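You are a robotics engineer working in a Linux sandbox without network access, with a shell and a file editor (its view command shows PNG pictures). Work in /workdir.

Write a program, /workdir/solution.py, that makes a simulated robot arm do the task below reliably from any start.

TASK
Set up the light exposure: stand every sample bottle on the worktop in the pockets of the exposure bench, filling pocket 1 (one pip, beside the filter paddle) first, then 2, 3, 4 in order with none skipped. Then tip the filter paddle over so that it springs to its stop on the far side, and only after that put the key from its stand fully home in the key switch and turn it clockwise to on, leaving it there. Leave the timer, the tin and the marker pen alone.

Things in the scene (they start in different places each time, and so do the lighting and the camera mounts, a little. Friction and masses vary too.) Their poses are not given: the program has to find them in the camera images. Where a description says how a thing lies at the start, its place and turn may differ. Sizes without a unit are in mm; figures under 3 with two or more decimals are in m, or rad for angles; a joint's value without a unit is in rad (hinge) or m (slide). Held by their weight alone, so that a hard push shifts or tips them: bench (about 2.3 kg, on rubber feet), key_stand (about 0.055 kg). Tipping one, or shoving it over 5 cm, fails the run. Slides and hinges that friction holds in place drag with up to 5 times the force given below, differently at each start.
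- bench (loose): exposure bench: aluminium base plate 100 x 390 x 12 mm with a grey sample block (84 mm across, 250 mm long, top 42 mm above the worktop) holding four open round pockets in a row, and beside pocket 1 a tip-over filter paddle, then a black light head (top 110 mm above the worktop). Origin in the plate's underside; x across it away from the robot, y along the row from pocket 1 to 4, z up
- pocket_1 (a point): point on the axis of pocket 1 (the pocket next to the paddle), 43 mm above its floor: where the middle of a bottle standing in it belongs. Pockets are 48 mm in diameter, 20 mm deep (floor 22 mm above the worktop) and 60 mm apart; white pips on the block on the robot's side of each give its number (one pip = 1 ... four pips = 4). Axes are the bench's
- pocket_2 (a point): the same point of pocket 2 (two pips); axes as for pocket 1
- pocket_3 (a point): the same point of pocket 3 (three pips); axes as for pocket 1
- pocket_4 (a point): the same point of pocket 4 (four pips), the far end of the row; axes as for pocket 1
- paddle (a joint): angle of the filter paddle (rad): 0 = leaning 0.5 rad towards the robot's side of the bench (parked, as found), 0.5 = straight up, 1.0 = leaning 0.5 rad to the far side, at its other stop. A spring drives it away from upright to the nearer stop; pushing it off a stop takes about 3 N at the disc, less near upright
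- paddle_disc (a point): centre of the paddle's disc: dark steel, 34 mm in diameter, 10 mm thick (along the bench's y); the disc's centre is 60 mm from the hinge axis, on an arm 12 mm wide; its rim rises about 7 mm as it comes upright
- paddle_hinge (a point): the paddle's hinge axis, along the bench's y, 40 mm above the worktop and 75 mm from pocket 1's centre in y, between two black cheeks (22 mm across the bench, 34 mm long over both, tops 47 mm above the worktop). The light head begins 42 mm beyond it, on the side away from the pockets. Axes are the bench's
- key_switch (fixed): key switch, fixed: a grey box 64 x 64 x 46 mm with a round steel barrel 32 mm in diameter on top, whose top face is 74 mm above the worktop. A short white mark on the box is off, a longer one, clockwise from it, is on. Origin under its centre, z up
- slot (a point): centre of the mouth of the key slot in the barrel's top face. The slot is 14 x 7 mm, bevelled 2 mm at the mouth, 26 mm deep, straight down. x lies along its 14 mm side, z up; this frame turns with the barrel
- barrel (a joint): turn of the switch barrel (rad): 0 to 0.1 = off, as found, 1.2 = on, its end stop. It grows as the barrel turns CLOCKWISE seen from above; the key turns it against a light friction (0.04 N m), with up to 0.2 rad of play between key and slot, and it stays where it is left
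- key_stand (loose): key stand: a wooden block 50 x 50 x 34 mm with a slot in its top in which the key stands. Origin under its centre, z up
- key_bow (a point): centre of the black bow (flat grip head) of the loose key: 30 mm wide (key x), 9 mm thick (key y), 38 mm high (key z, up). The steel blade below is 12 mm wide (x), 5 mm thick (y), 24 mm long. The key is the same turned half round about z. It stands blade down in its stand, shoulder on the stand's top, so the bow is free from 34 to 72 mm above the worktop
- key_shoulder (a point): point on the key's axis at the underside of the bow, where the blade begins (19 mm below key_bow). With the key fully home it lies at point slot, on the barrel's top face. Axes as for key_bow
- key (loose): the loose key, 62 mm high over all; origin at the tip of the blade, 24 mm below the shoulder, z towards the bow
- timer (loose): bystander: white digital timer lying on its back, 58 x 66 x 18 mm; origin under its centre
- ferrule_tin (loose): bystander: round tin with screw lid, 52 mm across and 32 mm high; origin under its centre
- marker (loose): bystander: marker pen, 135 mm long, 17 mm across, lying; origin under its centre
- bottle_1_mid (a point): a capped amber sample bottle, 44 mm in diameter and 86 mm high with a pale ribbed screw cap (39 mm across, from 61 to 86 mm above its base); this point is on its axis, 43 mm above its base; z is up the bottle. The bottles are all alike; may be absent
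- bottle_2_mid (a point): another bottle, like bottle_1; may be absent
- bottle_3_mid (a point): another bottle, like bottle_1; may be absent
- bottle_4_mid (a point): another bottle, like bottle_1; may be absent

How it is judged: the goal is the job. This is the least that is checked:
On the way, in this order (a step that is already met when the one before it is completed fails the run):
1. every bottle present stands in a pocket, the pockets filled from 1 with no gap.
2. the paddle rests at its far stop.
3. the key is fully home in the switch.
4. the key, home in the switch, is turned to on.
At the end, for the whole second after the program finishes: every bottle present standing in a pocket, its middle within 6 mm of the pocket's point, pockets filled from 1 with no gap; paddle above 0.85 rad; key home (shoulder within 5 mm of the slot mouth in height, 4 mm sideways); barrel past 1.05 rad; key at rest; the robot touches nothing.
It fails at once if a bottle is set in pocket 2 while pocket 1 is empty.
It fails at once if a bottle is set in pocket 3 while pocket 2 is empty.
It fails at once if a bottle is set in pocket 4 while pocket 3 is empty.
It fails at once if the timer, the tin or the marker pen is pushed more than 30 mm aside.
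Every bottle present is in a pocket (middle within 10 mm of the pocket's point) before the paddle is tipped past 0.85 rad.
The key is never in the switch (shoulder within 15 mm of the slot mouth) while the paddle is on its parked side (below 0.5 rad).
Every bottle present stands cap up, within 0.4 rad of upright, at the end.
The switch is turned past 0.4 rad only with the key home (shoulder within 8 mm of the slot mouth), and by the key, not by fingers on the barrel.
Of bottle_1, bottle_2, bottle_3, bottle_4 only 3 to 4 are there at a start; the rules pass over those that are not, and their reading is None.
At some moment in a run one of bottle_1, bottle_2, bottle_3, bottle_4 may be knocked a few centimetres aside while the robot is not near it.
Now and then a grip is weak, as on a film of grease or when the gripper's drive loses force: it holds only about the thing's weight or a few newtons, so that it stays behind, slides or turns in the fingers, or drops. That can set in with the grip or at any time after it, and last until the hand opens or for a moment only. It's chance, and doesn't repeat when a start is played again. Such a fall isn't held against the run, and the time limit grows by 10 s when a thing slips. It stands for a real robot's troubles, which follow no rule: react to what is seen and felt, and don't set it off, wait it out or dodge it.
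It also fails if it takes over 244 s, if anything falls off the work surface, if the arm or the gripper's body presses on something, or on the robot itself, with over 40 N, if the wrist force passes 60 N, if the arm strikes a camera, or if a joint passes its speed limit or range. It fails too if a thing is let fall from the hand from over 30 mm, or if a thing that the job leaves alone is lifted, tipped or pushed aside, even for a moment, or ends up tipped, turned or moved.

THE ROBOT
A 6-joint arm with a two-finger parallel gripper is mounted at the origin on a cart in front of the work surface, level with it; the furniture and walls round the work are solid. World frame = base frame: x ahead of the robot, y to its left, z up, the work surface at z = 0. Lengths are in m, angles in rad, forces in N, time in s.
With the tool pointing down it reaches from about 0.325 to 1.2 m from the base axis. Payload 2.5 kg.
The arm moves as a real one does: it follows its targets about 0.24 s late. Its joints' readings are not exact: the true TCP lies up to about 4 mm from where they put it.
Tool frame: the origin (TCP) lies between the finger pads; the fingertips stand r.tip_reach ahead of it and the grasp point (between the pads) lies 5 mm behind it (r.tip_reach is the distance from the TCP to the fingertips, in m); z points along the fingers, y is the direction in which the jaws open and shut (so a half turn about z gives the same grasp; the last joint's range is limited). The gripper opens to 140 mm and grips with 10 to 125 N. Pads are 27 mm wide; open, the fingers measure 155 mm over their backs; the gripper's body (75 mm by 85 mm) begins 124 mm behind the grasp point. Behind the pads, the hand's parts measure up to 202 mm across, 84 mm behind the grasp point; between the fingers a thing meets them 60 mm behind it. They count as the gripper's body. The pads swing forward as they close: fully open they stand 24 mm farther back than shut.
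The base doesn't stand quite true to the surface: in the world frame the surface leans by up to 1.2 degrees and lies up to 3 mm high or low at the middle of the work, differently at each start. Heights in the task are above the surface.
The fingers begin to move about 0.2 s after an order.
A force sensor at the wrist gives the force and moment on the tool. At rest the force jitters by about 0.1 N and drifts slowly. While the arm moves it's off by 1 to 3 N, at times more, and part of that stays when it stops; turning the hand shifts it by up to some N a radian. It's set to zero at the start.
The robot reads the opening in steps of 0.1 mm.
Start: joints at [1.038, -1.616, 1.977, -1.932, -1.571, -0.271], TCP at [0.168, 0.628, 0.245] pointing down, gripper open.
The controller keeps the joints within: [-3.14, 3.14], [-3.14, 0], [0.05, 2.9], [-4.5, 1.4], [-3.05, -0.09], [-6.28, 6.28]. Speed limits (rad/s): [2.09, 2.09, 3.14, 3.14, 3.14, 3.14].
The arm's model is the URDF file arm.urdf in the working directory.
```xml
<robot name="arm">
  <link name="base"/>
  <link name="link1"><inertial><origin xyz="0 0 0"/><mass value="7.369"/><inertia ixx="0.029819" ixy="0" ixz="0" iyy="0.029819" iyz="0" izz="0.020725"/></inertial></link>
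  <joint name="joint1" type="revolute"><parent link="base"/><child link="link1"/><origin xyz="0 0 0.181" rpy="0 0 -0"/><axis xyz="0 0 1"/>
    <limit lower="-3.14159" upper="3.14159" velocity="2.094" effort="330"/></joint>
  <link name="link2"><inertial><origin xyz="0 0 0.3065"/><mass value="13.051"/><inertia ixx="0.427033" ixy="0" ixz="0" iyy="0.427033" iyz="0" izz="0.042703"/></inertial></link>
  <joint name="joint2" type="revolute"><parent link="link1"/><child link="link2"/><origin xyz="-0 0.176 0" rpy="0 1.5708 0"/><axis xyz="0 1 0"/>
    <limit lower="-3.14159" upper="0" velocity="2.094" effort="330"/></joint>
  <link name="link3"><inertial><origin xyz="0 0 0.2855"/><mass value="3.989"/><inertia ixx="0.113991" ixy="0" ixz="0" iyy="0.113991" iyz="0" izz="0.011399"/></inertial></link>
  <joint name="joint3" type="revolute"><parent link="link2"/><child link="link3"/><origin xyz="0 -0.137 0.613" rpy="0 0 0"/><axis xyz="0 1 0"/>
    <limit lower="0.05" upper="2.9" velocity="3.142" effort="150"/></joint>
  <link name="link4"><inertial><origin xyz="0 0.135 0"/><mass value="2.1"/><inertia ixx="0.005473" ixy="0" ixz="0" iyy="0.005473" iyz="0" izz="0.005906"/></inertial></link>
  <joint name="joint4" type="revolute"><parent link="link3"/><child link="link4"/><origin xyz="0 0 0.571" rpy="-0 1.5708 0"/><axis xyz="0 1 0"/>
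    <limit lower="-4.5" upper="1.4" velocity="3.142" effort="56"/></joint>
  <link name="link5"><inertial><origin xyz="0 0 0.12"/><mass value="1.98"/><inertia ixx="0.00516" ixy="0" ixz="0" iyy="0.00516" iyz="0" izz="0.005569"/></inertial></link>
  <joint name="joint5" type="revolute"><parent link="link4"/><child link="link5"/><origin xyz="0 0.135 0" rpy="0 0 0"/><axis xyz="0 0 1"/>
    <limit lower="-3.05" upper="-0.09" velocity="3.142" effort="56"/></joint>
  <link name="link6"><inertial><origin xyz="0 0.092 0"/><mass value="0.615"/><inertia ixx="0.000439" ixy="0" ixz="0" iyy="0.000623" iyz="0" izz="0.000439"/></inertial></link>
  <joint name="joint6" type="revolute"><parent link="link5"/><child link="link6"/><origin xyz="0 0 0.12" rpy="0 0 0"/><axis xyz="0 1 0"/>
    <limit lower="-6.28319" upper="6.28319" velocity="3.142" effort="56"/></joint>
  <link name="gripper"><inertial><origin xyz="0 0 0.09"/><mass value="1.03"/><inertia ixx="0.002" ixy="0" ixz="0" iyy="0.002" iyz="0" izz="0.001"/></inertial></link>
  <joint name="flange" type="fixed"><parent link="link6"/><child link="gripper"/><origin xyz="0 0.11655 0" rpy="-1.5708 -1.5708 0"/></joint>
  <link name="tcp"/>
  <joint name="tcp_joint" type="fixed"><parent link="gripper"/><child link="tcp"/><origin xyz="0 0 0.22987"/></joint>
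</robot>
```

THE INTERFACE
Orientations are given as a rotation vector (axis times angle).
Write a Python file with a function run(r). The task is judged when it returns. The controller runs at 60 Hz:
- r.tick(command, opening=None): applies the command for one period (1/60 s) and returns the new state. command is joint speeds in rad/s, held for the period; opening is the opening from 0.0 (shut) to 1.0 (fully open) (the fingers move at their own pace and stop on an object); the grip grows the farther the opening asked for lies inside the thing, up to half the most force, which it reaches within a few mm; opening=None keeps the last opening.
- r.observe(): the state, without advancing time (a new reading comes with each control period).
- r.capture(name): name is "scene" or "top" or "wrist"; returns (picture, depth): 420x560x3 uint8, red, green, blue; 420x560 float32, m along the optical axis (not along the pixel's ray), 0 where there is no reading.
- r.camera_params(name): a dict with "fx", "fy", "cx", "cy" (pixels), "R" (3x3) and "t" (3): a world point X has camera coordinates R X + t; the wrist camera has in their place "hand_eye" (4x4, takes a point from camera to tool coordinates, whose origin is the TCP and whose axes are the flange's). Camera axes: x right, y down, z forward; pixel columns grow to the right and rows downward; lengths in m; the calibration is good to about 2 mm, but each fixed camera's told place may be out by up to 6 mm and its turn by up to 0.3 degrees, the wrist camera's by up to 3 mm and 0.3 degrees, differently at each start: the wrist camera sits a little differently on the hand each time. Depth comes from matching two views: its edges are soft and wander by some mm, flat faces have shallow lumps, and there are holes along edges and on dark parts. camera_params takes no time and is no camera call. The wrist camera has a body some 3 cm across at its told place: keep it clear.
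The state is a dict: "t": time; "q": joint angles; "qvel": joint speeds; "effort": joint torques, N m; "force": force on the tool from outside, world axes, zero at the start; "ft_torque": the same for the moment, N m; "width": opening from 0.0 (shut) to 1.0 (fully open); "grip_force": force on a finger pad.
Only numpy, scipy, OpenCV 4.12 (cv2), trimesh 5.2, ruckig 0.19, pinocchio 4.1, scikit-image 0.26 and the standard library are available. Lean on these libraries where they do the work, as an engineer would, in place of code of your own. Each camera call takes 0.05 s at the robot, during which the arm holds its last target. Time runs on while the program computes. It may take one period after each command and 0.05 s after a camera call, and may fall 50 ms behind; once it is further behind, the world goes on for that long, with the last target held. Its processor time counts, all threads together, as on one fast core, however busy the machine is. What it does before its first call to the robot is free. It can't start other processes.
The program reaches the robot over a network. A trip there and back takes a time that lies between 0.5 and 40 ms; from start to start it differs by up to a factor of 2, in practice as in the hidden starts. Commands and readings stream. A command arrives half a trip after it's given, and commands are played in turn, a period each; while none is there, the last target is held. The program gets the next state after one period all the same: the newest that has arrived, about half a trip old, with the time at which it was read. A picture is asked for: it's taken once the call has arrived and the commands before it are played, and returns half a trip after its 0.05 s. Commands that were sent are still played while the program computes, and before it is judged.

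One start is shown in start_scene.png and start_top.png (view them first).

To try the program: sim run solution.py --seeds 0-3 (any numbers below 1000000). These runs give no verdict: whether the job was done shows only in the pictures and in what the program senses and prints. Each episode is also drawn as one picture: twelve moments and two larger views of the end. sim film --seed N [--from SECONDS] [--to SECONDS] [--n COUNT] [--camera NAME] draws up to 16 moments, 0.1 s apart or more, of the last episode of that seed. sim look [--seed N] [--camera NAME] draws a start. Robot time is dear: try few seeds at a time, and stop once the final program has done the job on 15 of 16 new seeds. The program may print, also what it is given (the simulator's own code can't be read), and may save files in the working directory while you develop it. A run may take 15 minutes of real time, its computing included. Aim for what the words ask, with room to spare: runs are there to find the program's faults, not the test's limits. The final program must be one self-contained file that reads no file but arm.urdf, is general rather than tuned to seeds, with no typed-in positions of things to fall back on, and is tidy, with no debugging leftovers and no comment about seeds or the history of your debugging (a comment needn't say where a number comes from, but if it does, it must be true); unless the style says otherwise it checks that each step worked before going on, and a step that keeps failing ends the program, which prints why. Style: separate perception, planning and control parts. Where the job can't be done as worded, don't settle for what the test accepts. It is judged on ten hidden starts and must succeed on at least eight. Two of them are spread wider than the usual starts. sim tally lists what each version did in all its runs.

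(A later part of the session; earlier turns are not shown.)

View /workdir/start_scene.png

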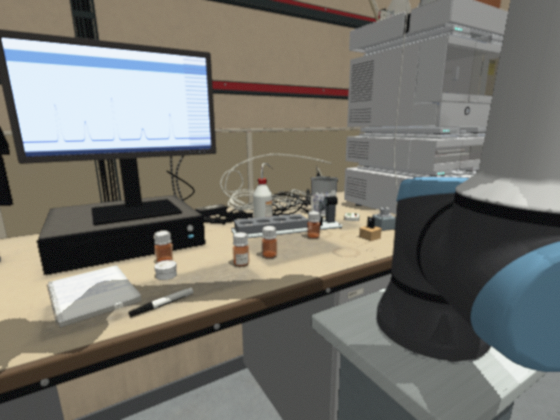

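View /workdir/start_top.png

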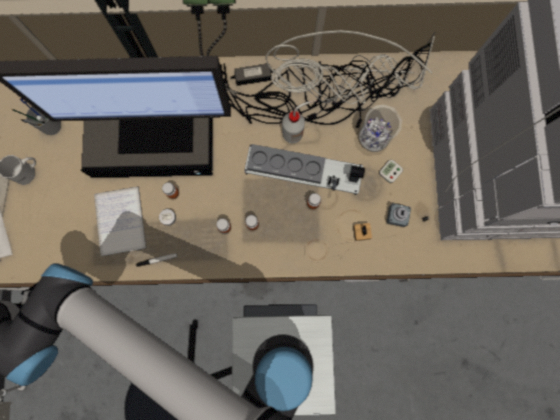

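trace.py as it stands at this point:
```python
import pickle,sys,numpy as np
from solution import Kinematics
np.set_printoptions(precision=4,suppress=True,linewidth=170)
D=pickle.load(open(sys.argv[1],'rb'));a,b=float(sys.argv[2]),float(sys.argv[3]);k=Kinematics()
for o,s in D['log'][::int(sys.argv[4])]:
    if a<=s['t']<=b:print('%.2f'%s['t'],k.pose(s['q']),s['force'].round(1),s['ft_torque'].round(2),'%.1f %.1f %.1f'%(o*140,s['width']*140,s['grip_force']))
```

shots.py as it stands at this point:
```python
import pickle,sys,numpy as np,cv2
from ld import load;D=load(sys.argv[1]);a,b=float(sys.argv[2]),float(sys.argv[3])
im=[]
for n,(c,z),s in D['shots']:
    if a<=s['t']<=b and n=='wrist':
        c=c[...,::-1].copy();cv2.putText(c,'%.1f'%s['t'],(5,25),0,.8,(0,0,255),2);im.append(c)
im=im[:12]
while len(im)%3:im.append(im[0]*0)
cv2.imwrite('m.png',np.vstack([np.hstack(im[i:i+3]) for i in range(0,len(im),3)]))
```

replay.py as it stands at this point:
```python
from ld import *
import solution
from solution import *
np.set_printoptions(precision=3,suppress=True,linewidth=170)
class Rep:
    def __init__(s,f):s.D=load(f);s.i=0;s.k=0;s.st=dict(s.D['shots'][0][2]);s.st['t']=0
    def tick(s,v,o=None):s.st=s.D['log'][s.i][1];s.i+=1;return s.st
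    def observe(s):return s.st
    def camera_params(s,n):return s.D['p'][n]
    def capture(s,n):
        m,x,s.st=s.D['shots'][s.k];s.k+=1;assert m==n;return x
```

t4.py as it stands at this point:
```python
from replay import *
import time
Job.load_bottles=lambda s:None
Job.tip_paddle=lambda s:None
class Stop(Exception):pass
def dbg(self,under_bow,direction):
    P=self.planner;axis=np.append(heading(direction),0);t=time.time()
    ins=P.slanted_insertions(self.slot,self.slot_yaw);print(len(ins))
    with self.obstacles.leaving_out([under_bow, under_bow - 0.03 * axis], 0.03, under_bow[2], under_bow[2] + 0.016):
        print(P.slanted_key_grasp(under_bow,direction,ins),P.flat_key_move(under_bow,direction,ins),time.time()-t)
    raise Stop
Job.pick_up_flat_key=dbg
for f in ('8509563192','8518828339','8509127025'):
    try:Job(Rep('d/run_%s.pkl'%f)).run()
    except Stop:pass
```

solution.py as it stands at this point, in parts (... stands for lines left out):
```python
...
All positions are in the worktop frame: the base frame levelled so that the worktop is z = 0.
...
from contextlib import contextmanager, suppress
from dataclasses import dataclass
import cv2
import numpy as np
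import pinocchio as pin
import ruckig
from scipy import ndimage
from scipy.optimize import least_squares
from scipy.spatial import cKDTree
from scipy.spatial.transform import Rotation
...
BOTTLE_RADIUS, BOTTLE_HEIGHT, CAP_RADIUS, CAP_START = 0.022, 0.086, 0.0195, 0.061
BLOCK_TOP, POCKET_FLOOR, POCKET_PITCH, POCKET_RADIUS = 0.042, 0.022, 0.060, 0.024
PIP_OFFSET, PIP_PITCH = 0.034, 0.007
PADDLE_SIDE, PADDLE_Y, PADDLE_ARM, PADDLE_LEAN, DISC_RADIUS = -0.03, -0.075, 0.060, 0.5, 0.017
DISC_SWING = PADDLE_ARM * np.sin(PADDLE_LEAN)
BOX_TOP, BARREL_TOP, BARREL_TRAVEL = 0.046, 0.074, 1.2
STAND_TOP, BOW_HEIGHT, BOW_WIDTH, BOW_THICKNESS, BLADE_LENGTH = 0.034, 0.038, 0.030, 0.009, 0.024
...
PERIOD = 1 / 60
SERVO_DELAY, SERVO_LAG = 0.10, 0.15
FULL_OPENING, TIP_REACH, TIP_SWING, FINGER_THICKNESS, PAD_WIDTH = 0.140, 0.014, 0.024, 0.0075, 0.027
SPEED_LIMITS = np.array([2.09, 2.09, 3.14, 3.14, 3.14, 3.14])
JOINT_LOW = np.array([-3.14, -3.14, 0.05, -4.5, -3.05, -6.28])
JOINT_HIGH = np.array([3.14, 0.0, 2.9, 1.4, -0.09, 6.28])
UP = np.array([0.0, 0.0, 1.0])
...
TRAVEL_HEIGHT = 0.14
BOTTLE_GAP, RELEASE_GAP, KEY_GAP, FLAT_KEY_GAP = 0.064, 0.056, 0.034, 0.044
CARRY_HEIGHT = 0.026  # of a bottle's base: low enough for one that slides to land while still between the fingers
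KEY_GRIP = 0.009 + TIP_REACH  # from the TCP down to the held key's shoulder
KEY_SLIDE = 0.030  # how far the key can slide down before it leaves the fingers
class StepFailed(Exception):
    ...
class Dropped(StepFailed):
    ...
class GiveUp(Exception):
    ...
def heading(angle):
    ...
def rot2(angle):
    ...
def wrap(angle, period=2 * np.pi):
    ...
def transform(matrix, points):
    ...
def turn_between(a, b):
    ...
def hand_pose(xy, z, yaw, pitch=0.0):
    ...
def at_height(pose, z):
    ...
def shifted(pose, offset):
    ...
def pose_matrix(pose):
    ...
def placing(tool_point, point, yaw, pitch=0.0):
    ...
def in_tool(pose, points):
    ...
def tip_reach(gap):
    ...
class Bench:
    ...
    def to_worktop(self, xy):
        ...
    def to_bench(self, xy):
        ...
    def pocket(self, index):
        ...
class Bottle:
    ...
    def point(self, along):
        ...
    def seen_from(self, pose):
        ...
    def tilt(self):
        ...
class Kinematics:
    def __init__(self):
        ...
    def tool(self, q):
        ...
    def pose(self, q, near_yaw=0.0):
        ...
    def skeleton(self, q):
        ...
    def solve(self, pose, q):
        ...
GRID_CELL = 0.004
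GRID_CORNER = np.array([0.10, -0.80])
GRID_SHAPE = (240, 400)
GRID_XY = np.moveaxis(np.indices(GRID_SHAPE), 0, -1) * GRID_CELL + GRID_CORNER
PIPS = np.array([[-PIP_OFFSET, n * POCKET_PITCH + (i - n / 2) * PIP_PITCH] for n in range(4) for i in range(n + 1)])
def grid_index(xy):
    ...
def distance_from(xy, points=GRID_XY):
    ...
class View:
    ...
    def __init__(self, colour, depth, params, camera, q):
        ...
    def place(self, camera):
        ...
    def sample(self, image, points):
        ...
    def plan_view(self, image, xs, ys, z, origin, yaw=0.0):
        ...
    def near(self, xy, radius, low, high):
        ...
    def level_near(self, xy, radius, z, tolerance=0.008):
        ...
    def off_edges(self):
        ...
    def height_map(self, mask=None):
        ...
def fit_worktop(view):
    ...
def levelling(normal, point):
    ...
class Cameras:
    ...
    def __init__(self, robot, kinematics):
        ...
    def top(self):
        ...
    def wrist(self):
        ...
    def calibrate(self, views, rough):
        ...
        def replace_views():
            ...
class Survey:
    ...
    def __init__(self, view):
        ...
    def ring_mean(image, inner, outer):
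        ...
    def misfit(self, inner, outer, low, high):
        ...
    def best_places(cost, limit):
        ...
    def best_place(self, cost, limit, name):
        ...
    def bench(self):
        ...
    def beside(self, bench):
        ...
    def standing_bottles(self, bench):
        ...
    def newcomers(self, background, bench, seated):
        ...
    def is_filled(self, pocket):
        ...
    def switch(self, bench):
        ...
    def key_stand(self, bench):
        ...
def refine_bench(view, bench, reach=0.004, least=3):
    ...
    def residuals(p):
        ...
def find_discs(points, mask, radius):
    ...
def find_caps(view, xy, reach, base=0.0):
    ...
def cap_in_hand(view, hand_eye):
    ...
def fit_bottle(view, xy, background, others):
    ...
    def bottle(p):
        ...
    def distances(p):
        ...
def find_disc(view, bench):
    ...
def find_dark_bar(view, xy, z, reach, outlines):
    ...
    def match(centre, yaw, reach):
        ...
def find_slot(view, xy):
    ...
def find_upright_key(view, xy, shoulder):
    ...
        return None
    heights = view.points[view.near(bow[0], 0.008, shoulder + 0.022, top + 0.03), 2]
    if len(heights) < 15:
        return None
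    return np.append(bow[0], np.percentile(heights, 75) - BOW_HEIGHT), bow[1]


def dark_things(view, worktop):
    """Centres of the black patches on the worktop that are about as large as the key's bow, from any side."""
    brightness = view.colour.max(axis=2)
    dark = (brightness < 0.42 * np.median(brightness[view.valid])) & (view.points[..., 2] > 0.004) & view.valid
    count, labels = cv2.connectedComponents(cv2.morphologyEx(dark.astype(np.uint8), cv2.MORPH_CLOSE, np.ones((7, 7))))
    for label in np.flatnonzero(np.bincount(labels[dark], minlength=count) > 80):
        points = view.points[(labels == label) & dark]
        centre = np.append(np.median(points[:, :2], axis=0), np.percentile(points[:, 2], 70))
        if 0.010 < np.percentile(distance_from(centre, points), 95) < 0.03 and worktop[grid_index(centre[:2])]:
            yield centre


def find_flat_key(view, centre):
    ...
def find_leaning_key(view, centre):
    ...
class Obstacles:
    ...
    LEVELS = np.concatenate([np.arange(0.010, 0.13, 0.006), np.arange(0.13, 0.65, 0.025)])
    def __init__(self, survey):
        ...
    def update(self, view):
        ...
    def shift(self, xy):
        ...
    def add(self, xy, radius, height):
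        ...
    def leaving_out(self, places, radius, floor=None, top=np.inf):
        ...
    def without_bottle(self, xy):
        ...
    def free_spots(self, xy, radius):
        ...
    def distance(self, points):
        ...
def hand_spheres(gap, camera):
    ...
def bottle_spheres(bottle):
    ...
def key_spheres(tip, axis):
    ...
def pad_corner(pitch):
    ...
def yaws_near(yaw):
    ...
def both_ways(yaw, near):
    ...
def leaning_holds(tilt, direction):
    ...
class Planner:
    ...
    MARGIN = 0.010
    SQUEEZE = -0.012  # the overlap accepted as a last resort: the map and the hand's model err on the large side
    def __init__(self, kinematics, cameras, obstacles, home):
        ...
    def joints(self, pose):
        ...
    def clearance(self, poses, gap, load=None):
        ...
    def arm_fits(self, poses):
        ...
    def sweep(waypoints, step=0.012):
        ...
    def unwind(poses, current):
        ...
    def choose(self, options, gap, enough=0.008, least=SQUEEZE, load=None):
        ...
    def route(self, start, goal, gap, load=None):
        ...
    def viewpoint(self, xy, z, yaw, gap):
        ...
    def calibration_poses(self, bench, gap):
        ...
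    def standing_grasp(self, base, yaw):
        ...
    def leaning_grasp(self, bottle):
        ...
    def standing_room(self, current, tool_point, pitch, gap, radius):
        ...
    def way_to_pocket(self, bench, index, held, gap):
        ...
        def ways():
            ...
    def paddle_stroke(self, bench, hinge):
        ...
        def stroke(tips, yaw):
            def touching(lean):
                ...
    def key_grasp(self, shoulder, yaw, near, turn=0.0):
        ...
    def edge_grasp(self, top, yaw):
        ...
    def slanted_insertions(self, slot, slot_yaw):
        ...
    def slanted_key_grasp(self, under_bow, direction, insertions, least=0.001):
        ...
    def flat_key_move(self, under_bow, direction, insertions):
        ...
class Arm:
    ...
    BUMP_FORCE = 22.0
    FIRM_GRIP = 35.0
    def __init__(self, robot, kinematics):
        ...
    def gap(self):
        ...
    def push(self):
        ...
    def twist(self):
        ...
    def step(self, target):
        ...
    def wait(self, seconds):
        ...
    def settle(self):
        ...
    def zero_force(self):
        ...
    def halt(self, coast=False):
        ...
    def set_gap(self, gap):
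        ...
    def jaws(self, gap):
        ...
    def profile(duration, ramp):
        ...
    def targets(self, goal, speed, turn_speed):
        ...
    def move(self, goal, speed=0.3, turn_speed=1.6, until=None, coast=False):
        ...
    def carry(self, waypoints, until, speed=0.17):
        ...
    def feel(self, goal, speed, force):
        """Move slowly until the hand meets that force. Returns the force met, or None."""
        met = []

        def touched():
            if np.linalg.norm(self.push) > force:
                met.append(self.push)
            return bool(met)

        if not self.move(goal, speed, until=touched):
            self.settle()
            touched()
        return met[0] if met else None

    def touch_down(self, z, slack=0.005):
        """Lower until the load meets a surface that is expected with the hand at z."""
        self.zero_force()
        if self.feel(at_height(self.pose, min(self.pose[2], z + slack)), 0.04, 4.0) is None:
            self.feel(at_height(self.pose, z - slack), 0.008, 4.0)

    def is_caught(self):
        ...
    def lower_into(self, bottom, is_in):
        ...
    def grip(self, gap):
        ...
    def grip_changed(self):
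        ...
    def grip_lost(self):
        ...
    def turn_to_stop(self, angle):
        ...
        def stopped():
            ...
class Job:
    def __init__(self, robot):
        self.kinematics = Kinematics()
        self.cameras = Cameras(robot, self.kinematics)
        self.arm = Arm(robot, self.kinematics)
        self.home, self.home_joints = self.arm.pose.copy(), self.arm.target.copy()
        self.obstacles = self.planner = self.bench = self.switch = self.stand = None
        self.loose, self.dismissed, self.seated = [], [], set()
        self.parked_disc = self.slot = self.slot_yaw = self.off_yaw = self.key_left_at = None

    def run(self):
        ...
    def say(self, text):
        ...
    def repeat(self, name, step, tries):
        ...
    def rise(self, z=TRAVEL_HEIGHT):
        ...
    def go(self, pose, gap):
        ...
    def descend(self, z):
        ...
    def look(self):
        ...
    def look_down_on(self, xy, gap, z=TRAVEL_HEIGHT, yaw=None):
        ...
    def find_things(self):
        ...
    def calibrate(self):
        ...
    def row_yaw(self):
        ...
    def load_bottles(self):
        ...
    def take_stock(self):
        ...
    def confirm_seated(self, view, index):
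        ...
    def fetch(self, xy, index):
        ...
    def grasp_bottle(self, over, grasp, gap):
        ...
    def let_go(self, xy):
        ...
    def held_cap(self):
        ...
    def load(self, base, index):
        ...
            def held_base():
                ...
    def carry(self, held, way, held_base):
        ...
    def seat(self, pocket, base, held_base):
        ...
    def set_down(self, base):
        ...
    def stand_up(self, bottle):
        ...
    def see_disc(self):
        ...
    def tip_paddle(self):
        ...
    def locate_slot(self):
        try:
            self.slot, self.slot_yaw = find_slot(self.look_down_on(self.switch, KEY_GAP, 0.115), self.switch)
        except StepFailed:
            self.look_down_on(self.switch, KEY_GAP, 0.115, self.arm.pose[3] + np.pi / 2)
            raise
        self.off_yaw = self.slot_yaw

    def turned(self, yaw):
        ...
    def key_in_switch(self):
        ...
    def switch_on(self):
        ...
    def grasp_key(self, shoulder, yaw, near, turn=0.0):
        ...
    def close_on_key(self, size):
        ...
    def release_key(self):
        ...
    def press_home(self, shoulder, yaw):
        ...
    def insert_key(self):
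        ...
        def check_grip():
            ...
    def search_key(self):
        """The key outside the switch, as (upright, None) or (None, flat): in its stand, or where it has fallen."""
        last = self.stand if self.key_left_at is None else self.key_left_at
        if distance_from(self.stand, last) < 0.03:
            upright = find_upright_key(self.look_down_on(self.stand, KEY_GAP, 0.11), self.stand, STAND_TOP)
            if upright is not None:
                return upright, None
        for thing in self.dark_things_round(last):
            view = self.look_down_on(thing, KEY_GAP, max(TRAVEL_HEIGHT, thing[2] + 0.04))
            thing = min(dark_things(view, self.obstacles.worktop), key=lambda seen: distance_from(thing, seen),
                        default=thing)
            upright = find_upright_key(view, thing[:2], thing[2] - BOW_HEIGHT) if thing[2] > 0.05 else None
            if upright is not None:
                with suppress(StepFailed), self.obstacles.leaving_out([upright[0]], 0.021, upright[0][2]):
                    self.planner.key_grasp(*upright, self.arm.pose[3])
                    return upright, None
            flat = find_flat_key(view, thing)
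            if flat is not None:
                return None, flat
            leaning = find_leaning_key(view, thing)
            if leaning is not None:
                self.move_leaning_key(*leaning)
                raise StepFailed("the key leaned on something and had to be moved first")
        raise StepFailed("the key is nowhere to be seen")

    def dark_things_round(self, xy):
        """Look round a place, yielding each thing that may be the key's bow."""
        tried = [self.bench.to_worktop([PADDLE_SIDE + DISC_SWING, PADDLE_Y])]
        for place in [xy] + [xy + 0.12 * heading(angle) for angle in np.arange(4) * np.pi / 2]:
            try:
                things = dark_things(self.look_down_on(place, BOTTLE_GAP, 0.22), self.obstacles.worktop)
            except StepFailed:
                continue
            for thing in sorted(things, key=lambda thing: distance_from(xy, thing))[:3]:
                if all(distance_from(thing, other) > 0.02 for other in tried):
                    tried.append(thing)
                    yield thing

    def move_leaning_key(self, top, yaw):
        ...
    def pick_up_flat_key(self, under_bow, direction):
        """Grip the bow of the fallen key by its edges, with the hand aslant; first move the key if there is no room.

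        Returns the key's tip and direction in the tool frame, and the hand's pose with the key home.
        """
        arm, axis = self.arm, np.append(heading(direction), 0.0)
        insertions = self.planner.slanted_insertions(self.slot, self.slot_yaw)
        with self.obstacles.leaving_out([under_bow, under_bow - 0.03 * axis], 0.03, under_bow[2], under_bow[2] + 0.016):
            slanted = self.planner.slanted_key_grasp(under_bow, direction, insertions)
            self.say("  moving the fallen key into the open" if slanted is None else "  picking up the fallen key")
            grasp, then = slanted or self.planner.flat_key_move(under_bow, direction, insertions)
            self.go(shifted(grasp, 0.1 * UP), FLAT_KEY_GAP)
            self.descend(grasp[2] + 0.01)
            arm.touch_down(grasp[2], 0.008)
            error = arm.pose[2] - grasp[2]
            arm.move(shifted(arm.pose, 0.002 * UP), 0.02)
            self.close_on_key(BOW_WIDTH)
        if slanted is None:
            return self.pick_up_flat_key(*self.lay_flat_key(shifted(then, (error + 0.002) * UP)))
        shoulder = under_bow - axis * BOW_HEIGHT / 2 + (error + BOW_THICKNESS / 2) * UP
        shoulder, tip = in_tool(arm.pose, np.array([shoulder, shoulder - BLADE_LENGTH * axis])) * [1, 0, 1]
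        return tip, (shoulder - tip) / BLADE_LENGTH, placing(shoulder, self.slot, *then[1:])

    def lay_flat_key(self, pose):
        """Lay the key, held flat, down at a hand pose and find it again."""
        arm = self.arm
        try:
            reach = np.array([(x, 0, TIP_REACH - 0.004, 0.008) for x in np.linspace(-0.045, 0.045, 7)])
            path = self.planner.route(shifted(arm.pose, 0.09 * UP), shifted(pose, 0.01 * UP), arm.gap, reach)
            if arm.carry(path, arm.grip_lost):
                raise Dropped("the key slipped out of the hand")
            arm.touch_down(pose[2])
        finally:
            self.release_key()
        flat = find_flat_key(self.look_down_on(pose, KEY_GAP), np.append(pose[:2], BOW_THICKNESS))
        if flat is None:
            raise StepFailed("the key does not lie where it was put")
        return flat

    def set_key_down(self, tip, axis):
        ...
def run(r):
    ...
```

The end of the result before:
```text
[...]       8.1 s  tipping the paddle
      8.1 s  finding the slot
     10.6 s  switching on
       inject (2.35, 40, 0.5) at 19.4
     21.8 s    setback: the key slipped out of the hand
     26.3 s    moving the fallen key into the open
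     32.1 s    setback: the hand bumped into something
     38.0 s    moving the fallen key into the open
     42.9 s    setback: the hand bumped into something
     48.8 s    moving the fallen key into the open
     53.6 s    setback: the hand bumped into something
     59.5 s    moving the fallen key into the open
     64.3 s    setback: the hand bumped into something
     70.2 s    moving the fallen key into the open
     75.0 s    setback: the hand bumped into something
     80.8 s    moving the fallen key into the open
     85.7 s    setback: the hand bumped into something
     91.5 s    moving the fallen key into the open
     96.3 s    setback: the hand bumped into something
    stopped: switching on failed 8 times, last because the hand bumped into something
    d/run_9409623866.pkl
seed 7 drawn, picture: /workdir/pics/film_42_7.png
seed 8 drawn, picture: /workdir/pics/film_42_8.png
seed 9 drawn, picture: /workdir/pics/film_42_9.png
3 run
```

```bash
cd /workdir; python trace.py d/run_9409623866.pkl 29.5 31.6 6; echo; python trace.py d/run_9502324591.pkl 28.6 30.4 6; python shots.py d/run_9502324591.pkl 24 45; cp m.png a.png; python shots.py d/run_9509816540.pkl 22 29.5; cp m.png b.png;  python shots.py d/run_9409623866.pkl 23 27; python -c "
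import cv2,numpy as np
cv2.imwrite('m.png',np.vstack([cv2.imread('a.png')[:840],cv2.imread('b.png')[:420],cv2.imread('m.png')[:420]]))"
```

View /workdir/m.png

```text
29.56 [ 0.3939 -0.289   0.1049  1.7751 -0.0062] [-0.  -0.5  0.3] [ 0.01 -0.03  0.  ] 44.0 44.0 0.0
29.66 [ 0.3939 -0.2891  0.0963  1.7751 -0.0061] [-0.1 -0.1  0.6] [-0.   -0.03 -0.  ] 44.0 44.0 0.0
29.76 [ 0.3938 -0.2892  0.0865  1.7751 -0.0059] [-0.4 -0.2  0.7] [ 0.   -0.03 -0.  ] 44.0 44.0 0.0
29.86 [ 0.3937 -0.2893  0.0765  1.7751 -0.0058] [-0.5 -0.5  0.2] [ 0.01 -0.03 -0.  ] 44.0 44.0 0.0
29.96 [ 0.3936 -0.2894  0.0665  1.7751 -0.0058] [-0.2  0.3 -0.2] [ 0.   -0.03  0.  ] 44.0 44.0 0.0
30.06 [ 0.3935 -0.2895  0.0564  1.7751 -0.0058] [-0.2  0.6  0.1] [ 0.   -0.03 -0.  ] 44.0 44.0 0.0
30.16 [ 0.3934 -0.2896  0.0465  1.7751 -0.0058] [ 0.2  0.4 -0.1] [ 0.   -0.03 -0.  ] 44.0 44.0 0.0
30.26 [ 0.3932 -0.2896  0.0372  1.7751 -0.0057] [ 0.4  0.2 -0.2] [ 0.01 -0.03  0.  ] 44.0 44.0 0.0
30.36 [ 0.3931 -0.2895  0.0302  1.7751 -0.0055] [ 0.3 -0.1 -0.9] [ 0.   -0.04 -0.01] 44.0 44.0 0.0
30.46 [ 0.393  -0.2894  0.0261  1.7751 -0.0055] [-0.  -0.3 -0.1] [ 0.   -0.02 -0.  ] 44.0 44.0 0.0
30.56 [ 0.3929 -0.2894  0.0246  1.7751 -0.0055] [-0.1 -0.3 -0.3] [ 0.   -0.03 -0.  ] 44.0 44.0 0.0
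30.66 [ 0.393  -0.2895  0.0244  1.7751 -0.0057] [ 0.2 -0.  -0.1] [ 0.   -0.03 -0.  ] 44.0 44.0 0.0
30.76 [ 0.393  -0.2895  0.0244  1.7751 -0.0057] [ 0.2 -0.2  0.1] [-0.   -0.02  0.  ] 44.0 44.0 0.0
30.86 [ 0.393  -0.2895  0.0244  1.7751 -0.0058] [ 0.  -0.   0.1] [ 0.01 -0.03 -0.  ] 44.0 44.0 0.0
30.96 [ 0.393  -0.2895  0.0237  1.7751 -0.0059] [-0.1  0.1  0.4] [ 0.01 -0.03 -0.  ] 44.0 44.0 0.0
31.06 [ 0.393  -0.2895  0.0229  1.7751 -0.0058] [-0.1  0.3 -0.3] [ 0.   -0.03 -0.  ] 44.0 44.0 0.0
31.16 [ 0.3929 -0.2895  0.0226  1.7751 -0.0057] [-0.4  0.  -0. ] [ 0.01 -0.03 -0.  ] 44.0 44.0 0.0
31.26 [ 0.393  -0.2895  0.0225  1.7751 -0.0058] [-0.4  0.1  0.1] [ 0.01 -0.03  0.  ] 44.0 44.0 0.0
31.36 [ 0.393  -0.2895  0.0221  1.7751 -0.0059] [-0.1  0.2  0.1] [-0.   -0.03 -0.01] 44.0 44.0 0.0
31.46 [ 0.393  -0.2895  0.0214  1.7751 -0.0058] [-0.2 -0.   0.3] [-0.   -0.03 -0.01] 44.0 44.0 0.0
31.56 [ 0.3929 -0.2895  0.0206  1.7751 -0.0058] [-0.1  0.   0. ] [ 0.   -0.01 -0.  ] 44.0 44.0 0.0

28.69 [ 0.4075 -0.3341  0.0491  1.511   0.0175] [-0.5 -0.5 -0.2] [-0.06  0.04  0.  ] 44.0 44.0 0.0
28.79 [ 0.4076 -0.3339  0.0391  1.511   0.0176] [0.2 0.2 0.1] [-0.05  0.03 -0.  ] 44.0 44.0 0.0
28.89 [ 0.4076 -0.3336  0.0301  1.5109  0.0177] [-0.3  0.1 -0.2] [-0.06  0.03  0.  ] 44.0 44.0 0.0
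28.99 [ 0.4076 -0.3334  0.0236  1.5109  0.0178] [-0.5 -0.5 -0.3] [-0.05  0.04  0.  ] 44.0 44.0 0.0
29.09 [ 0.4076 -0.3333  0.02    1.5109  0.0179] [ 0.1  0.2 -0. ] [-0.05  0.03 -0.  ] 44.0 44.0 0.0
29.19 [ 0.4076 -0.3332  0.0188  1.511   0.0178] [0.1 0.2 0.2] [-0.05  0.03 -0.  ] 44.0 44.0 0.0
29.29 [ 0.4077 -0.3333  0.0187  1.511   0.0177] [-0.1 -0.2 -0. ] [-0.05  0.03 -0.  ] 44.0 44.0 0.0
29.39 [ 0.4077 -0.3333  0.0187  1.511   0.0176] [0.2 0.2 0.2] [-0.05  0.03  0.  ] 44.0 44.0 0.0
29.49 [ 0.4077 -0.3333  0.0186  1.511   0.0175] [0.2 0.1 0.3] [-0.05  0.03  0.  ] 44.0 44.0 0.0
29.59 [ 0.4077 -0.3333  0.0179  1.511   0.0175] [-0.   0.2  0.2] [-0.05  0.03  0.01] 44.0 44.0 0.0
29.69 [ 0.4077 -0.3333  0.0171  1.511   0.0176] [-0.1  0.1 -0. ] [-0.05  0.04 -0.  ] 44.0 44.0 0.0
29.79 [ 0.4077 -0.3332  0.0168  1.511   0.0176] [-0.2 -0.   0. ] [-0.05  0.03  0.  ] 44.0 44.0 0.0
29.89 [ 0.4077 -0.3333  0.0167  1.511   0.0176] [-0.4  0.1 -0.1] [-0.05  0.03  0.01] 44.0 44.0 0.0
29.99 [ 0.4077 -0.3333  0.0163  1.511   0.0175] [-0.2  0.1  0.2] [-0.05  0.04  0.  ] 44.0 44.0 0.0
30.09 [ 0.4077 -0.3333  0.0155  1.511   0.0175] [-0.   0.2  0.3] [-0.04  0.03  0.01] 44.0 44.0 0.0
30.19 [ 0.4077 -0.3332  0.0147  1.511   0.0176] [-0.1 -0.   0.4] [-0.05  0.03  0.01] 44.0 44.0 0.0
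30.29 [ 0.4078 -0.3332  0.0139  1.511   0.0175] [-0.4 -0.3  0.5] [-0.05  0.03  0.01] 44.0 44.0 0.0
30.39 [ 0.4078 -0.3332  0.0131  1.511   0.0176] [-0.3 -0.2  0. ] [-0.04  0.03  0.01] 44.0 44.0 0.0
```

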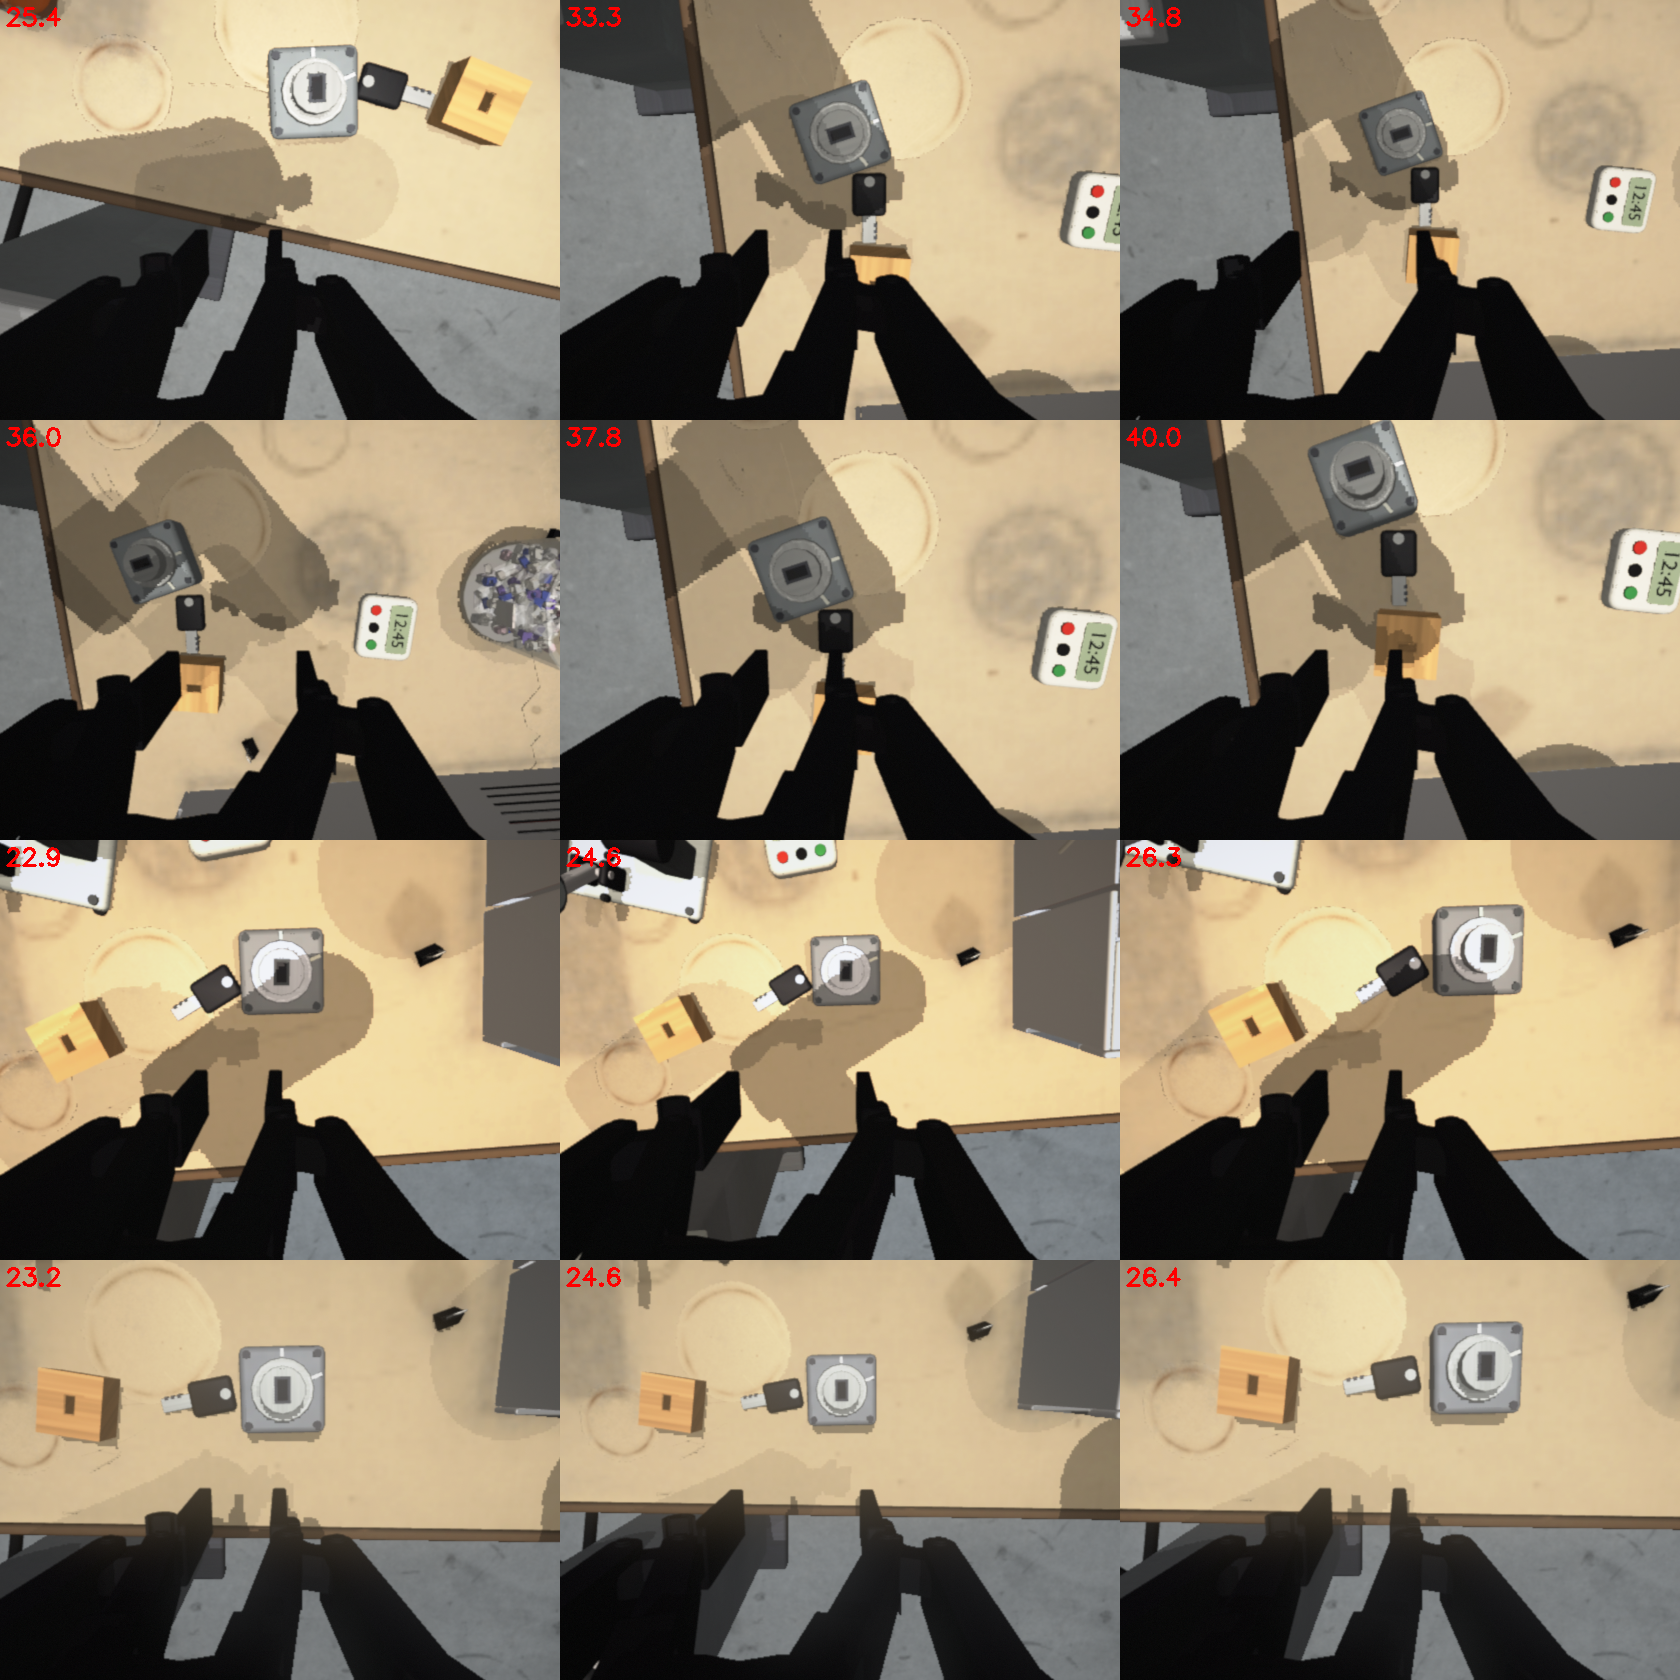

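```bash
cd /workdir; python - <<'E'
exec(open('ed.py').read())
rep('''        if not self.move(goal, speed, until=touched):
            self.settle()
            touched()
''','''        if self.move(goal, speed, until=touched):
            self.wait(2 * SERVO_DELAY + SERVO_LAG)
        else:
            self.settle()
            touched()
''')
rep("def touch_down(self, z, slack=0.005):","def touch_down(self, z, slack=0.005, speed=0.007):")
rep("self.feel(at_height(self.pose, z - slack), 0.008, 4.0)","self.feel(at_height(self.pose, z - slack), speed, 3.5)")
rep("arm.touch_down(grasp[2], 0.008)\n            error","arm.touch_down(grasp[2], 0.008, 0.004)\n            error")
rep("            arm.touch_down(pose[2])\n        finally:\n            self.release_key()","            arm.touch_down(pose[2], 0.004, 0.004)\n        finally:\n            self.release_key()")
rep('''def dark_things(view, worktop):
    """Centres of the black patches on the worktop that are about as large as the key's bow, from any side."""
    brightness = view.colour.max(axis=2)
    dark = (brightness < 0.42 * np.median(brightness[view.valid])) & (view.points[..., 2] > 0.004) & view.valid
''','''def dark_things(view, worktop, known):
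    """Centres of the black patches about as large as the key's bow that lie on top of the `known` height map."""
    brightness = view.colour.max(axis=2)
    under = ndimage.maximum_filter(np.where(known > 0.011, known, 0.0), 3)[grid_index(view.points[..., :2])]
    dark = view.valid & (brightness < 0.42 * np.median(brightness[view.valid])) & (view.points[..., 2] > under + 0.004)
''')
rep("dark_things(view, self.obstacles.worktop), key=lambda seen: distance_from(thing, seen),\n                        default=thing)","self.dark_things(view), key=lambda seen: distance_from(thing, seen), default=thing)")
rep("dark_things(self.look_down_on(place, BOTTLE_GAP, 0.22), self.obstacles.worktop)","self.dark_things(self.look_down_on(place, BOTTLE_GAP, 0.22))")
rep('''    def dark_things_round(self, xy):''','''    def dark_things(self, view):
        return dark_things(view, self.obstacles.worktop, self.keyless_scene)

    def dark_things_round(self, xy):''')
rep('''        tried = [self.bench.to_worktop([PADDLE_SIDE + DISC_SWING, PADDLE_Y])]
''','''        tried = []
''')
rep('''        self.off_yaw = self.slot_yaw
''','''        self.off_yaw = self.slot_yaw
        self.keyless_scene = np.minimum(self.obstacles.heights, np.where(distance_from(self.stand) < 0.03, STAND_TOP, 1))
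''')
rep("self.parked_disc = self.slot = self.slot_yaw = self.off_yaw = self.key_left_at = None","self.parked_disc = self.slot = self.slot_yaw = self.off_yaw = self.key_left_at = self.keyless_scene = None")
save()
E
cat > t5.py <<'E'
from replay import *
import sys
for f in ('9502324591','9509816540','9409623866','8509563192'):
    r=Rep('d/run_%s.pkl'%f);j=Job(r);j.find_things();j.calibrate();j.locate_slot();print(f,j.slot,j.stand)
    for i in range(1,9):
        v=j.cameras.wrist();th=list(j.dark_things(v))
        print(round(r.st['t'],1),[(t,find_flat_key(v,t) is not None, (find_leaning_key(v,t) is not None) if i<5 else '') for t in th])
E
python t5.py
```

```text
9502324591 [ 0.388 -0.271  0.074] [ 0.408 -0.394]
12.1 [(array([ 0.41 , -0.395,  0.072]), False, True), (array([ 0.456, -0.478,  0.013]), False, True)]
22.4 [(array([ 0.457, -0.48 ,  0.014]), False, True), (array([ 0.409, -0.327,  0.01 ]), True, False)]
23.7 [(array([ 0.456, -0.479,  0.014]), False, True), (array([ 0.41 , -0.327,  0.01 ]), True, False)]
25.4 [(array([ 0.409, -0.327,  0.01 ]), True, False)]
33.3 [(array([ 0.411, -0.323,  0.01 ]), True, '')]
34.8 [(array([ 0.41 , -0.326,  0.01 ]), True, '')]
36.0 [(array([ 0.412, -0.326,  0.01 ]), True, ''), (array([ 0.459, -0.477,  0.013]), False, '')]
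37.8 [(array([ 0.414, -0.323,  0.01 ]), False, '')]
9509816540 [ 0.454 -0.356  0.074] [ 0.409 -0.175]
12.4 [(array([ 0.41 , -0.178,  0.071]), False, True)]
22.9 [(array([ 0.46 , -0.479,  0.014]), False, True), (array([ 0.443, -0.297,  0.01 ]), True, False)]
24.6 [(array([ 0.459, -0.477,  0.013]), False, True), (array([ 0.443, -0.297,  0.01 ]), True, False)]
26.3 [(array([ 0.459, -0.477,  0.013]), False, True), (array([ 0.443, -0.297,  0.01 ]), True, False)]
29.4 [(array([ 0.443, -0.296,  0.009]), False, '')]
32.3 [(array([ 0.56 , -0.226,  0.105]), False, ''), (array([ 0.457, -0.478,  0.012]), False, ''), (array([ 0.443, -0.297,  0.009]), True, '')]
33.9 [(array([ 0.442, -0.298,  0.01 ]), True, '')]
35.6 [(array([ 0.559, -0.183,  0.098]), False, ''), (array([ 0.459, -0.477,  0.014]), False, ''), (array([ 0.443, -0.296,  0.01 ]), True, '')]
9409623866 [ 0.399 -0.347  0.075] [ 0.382 -0.178]
12.2 [(array([ 0.379, -0.181,  0.073]), False, False)]
23.2 [(array([ 0.458, -0.48 ,  0.013]), False, True), (array([ 0.39 , -0.286,  0.009]), True, False)]
24.6 [(array([ 0.458, -0.481,  0.012]), False, True), (array([ 0.382, -0.288,  0.008]), True, False)]
26.4 [(array([ 0.459, -0.481,  0.013]), False, True), (array([ 0.387, -0.29 ,  0.01 ]), True, False)]
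34.7 [(array([ 0.391, -0.285,  0.009]), True, '')]
36.3 [(array([ 0.567, -0.235,  0.109]), False, ''), (array([ 0.384, -0.284,  0.008]), True, '')]
38.1 [(array([ 0.386, -0.291,  0.009]), True, ''), (array([ 0.455, -0.481,  0.015]), False, '')]
45.5 [(array([ 0.391, -0.286,  0.009]), True, '')]
8509563192 [ 0.573 -0.433  0.074] [ 0.512 -0.313]
12.1 [(array([ 0.513, -0.314,  0.071]), False, True), (array([ 0.46 , -0.478,  0.012]), False, True)]
22.6 [(array([ 0.569, -0.365,  0.009]), True, False), (array([ 0.614, -0.228,  0.1  ]), False, False)]
24.7 [(array([ 0.569, -0.364,  0.009]), True, False)]
27.3 [(array([ 0.57 , -0.366,  0.009]), True, False), (array([ 0.614, -0.227,  0.103]), False, True)]
28.9 [(array([ 0.571, -0.364,  0.009]), True, ''), (array([ 0.612, -0.227,  0.105]), False, '')]
30.7 [(array([ 0.57 , -0.365,  0.009]), True, ''), (array([ 0.613, -0.228,  0.101]), False, '')]
32.6 [(array([ 0.569, -0.364,  0.009]), True, ''), (array([ 0.606, -0.183,  0.097]), False, '')]
35.2 [(array([ 0.571, -0.365,  0.009]), True, ''), (array([ 0.614, -0.227,  0.102]), False, '')]
```

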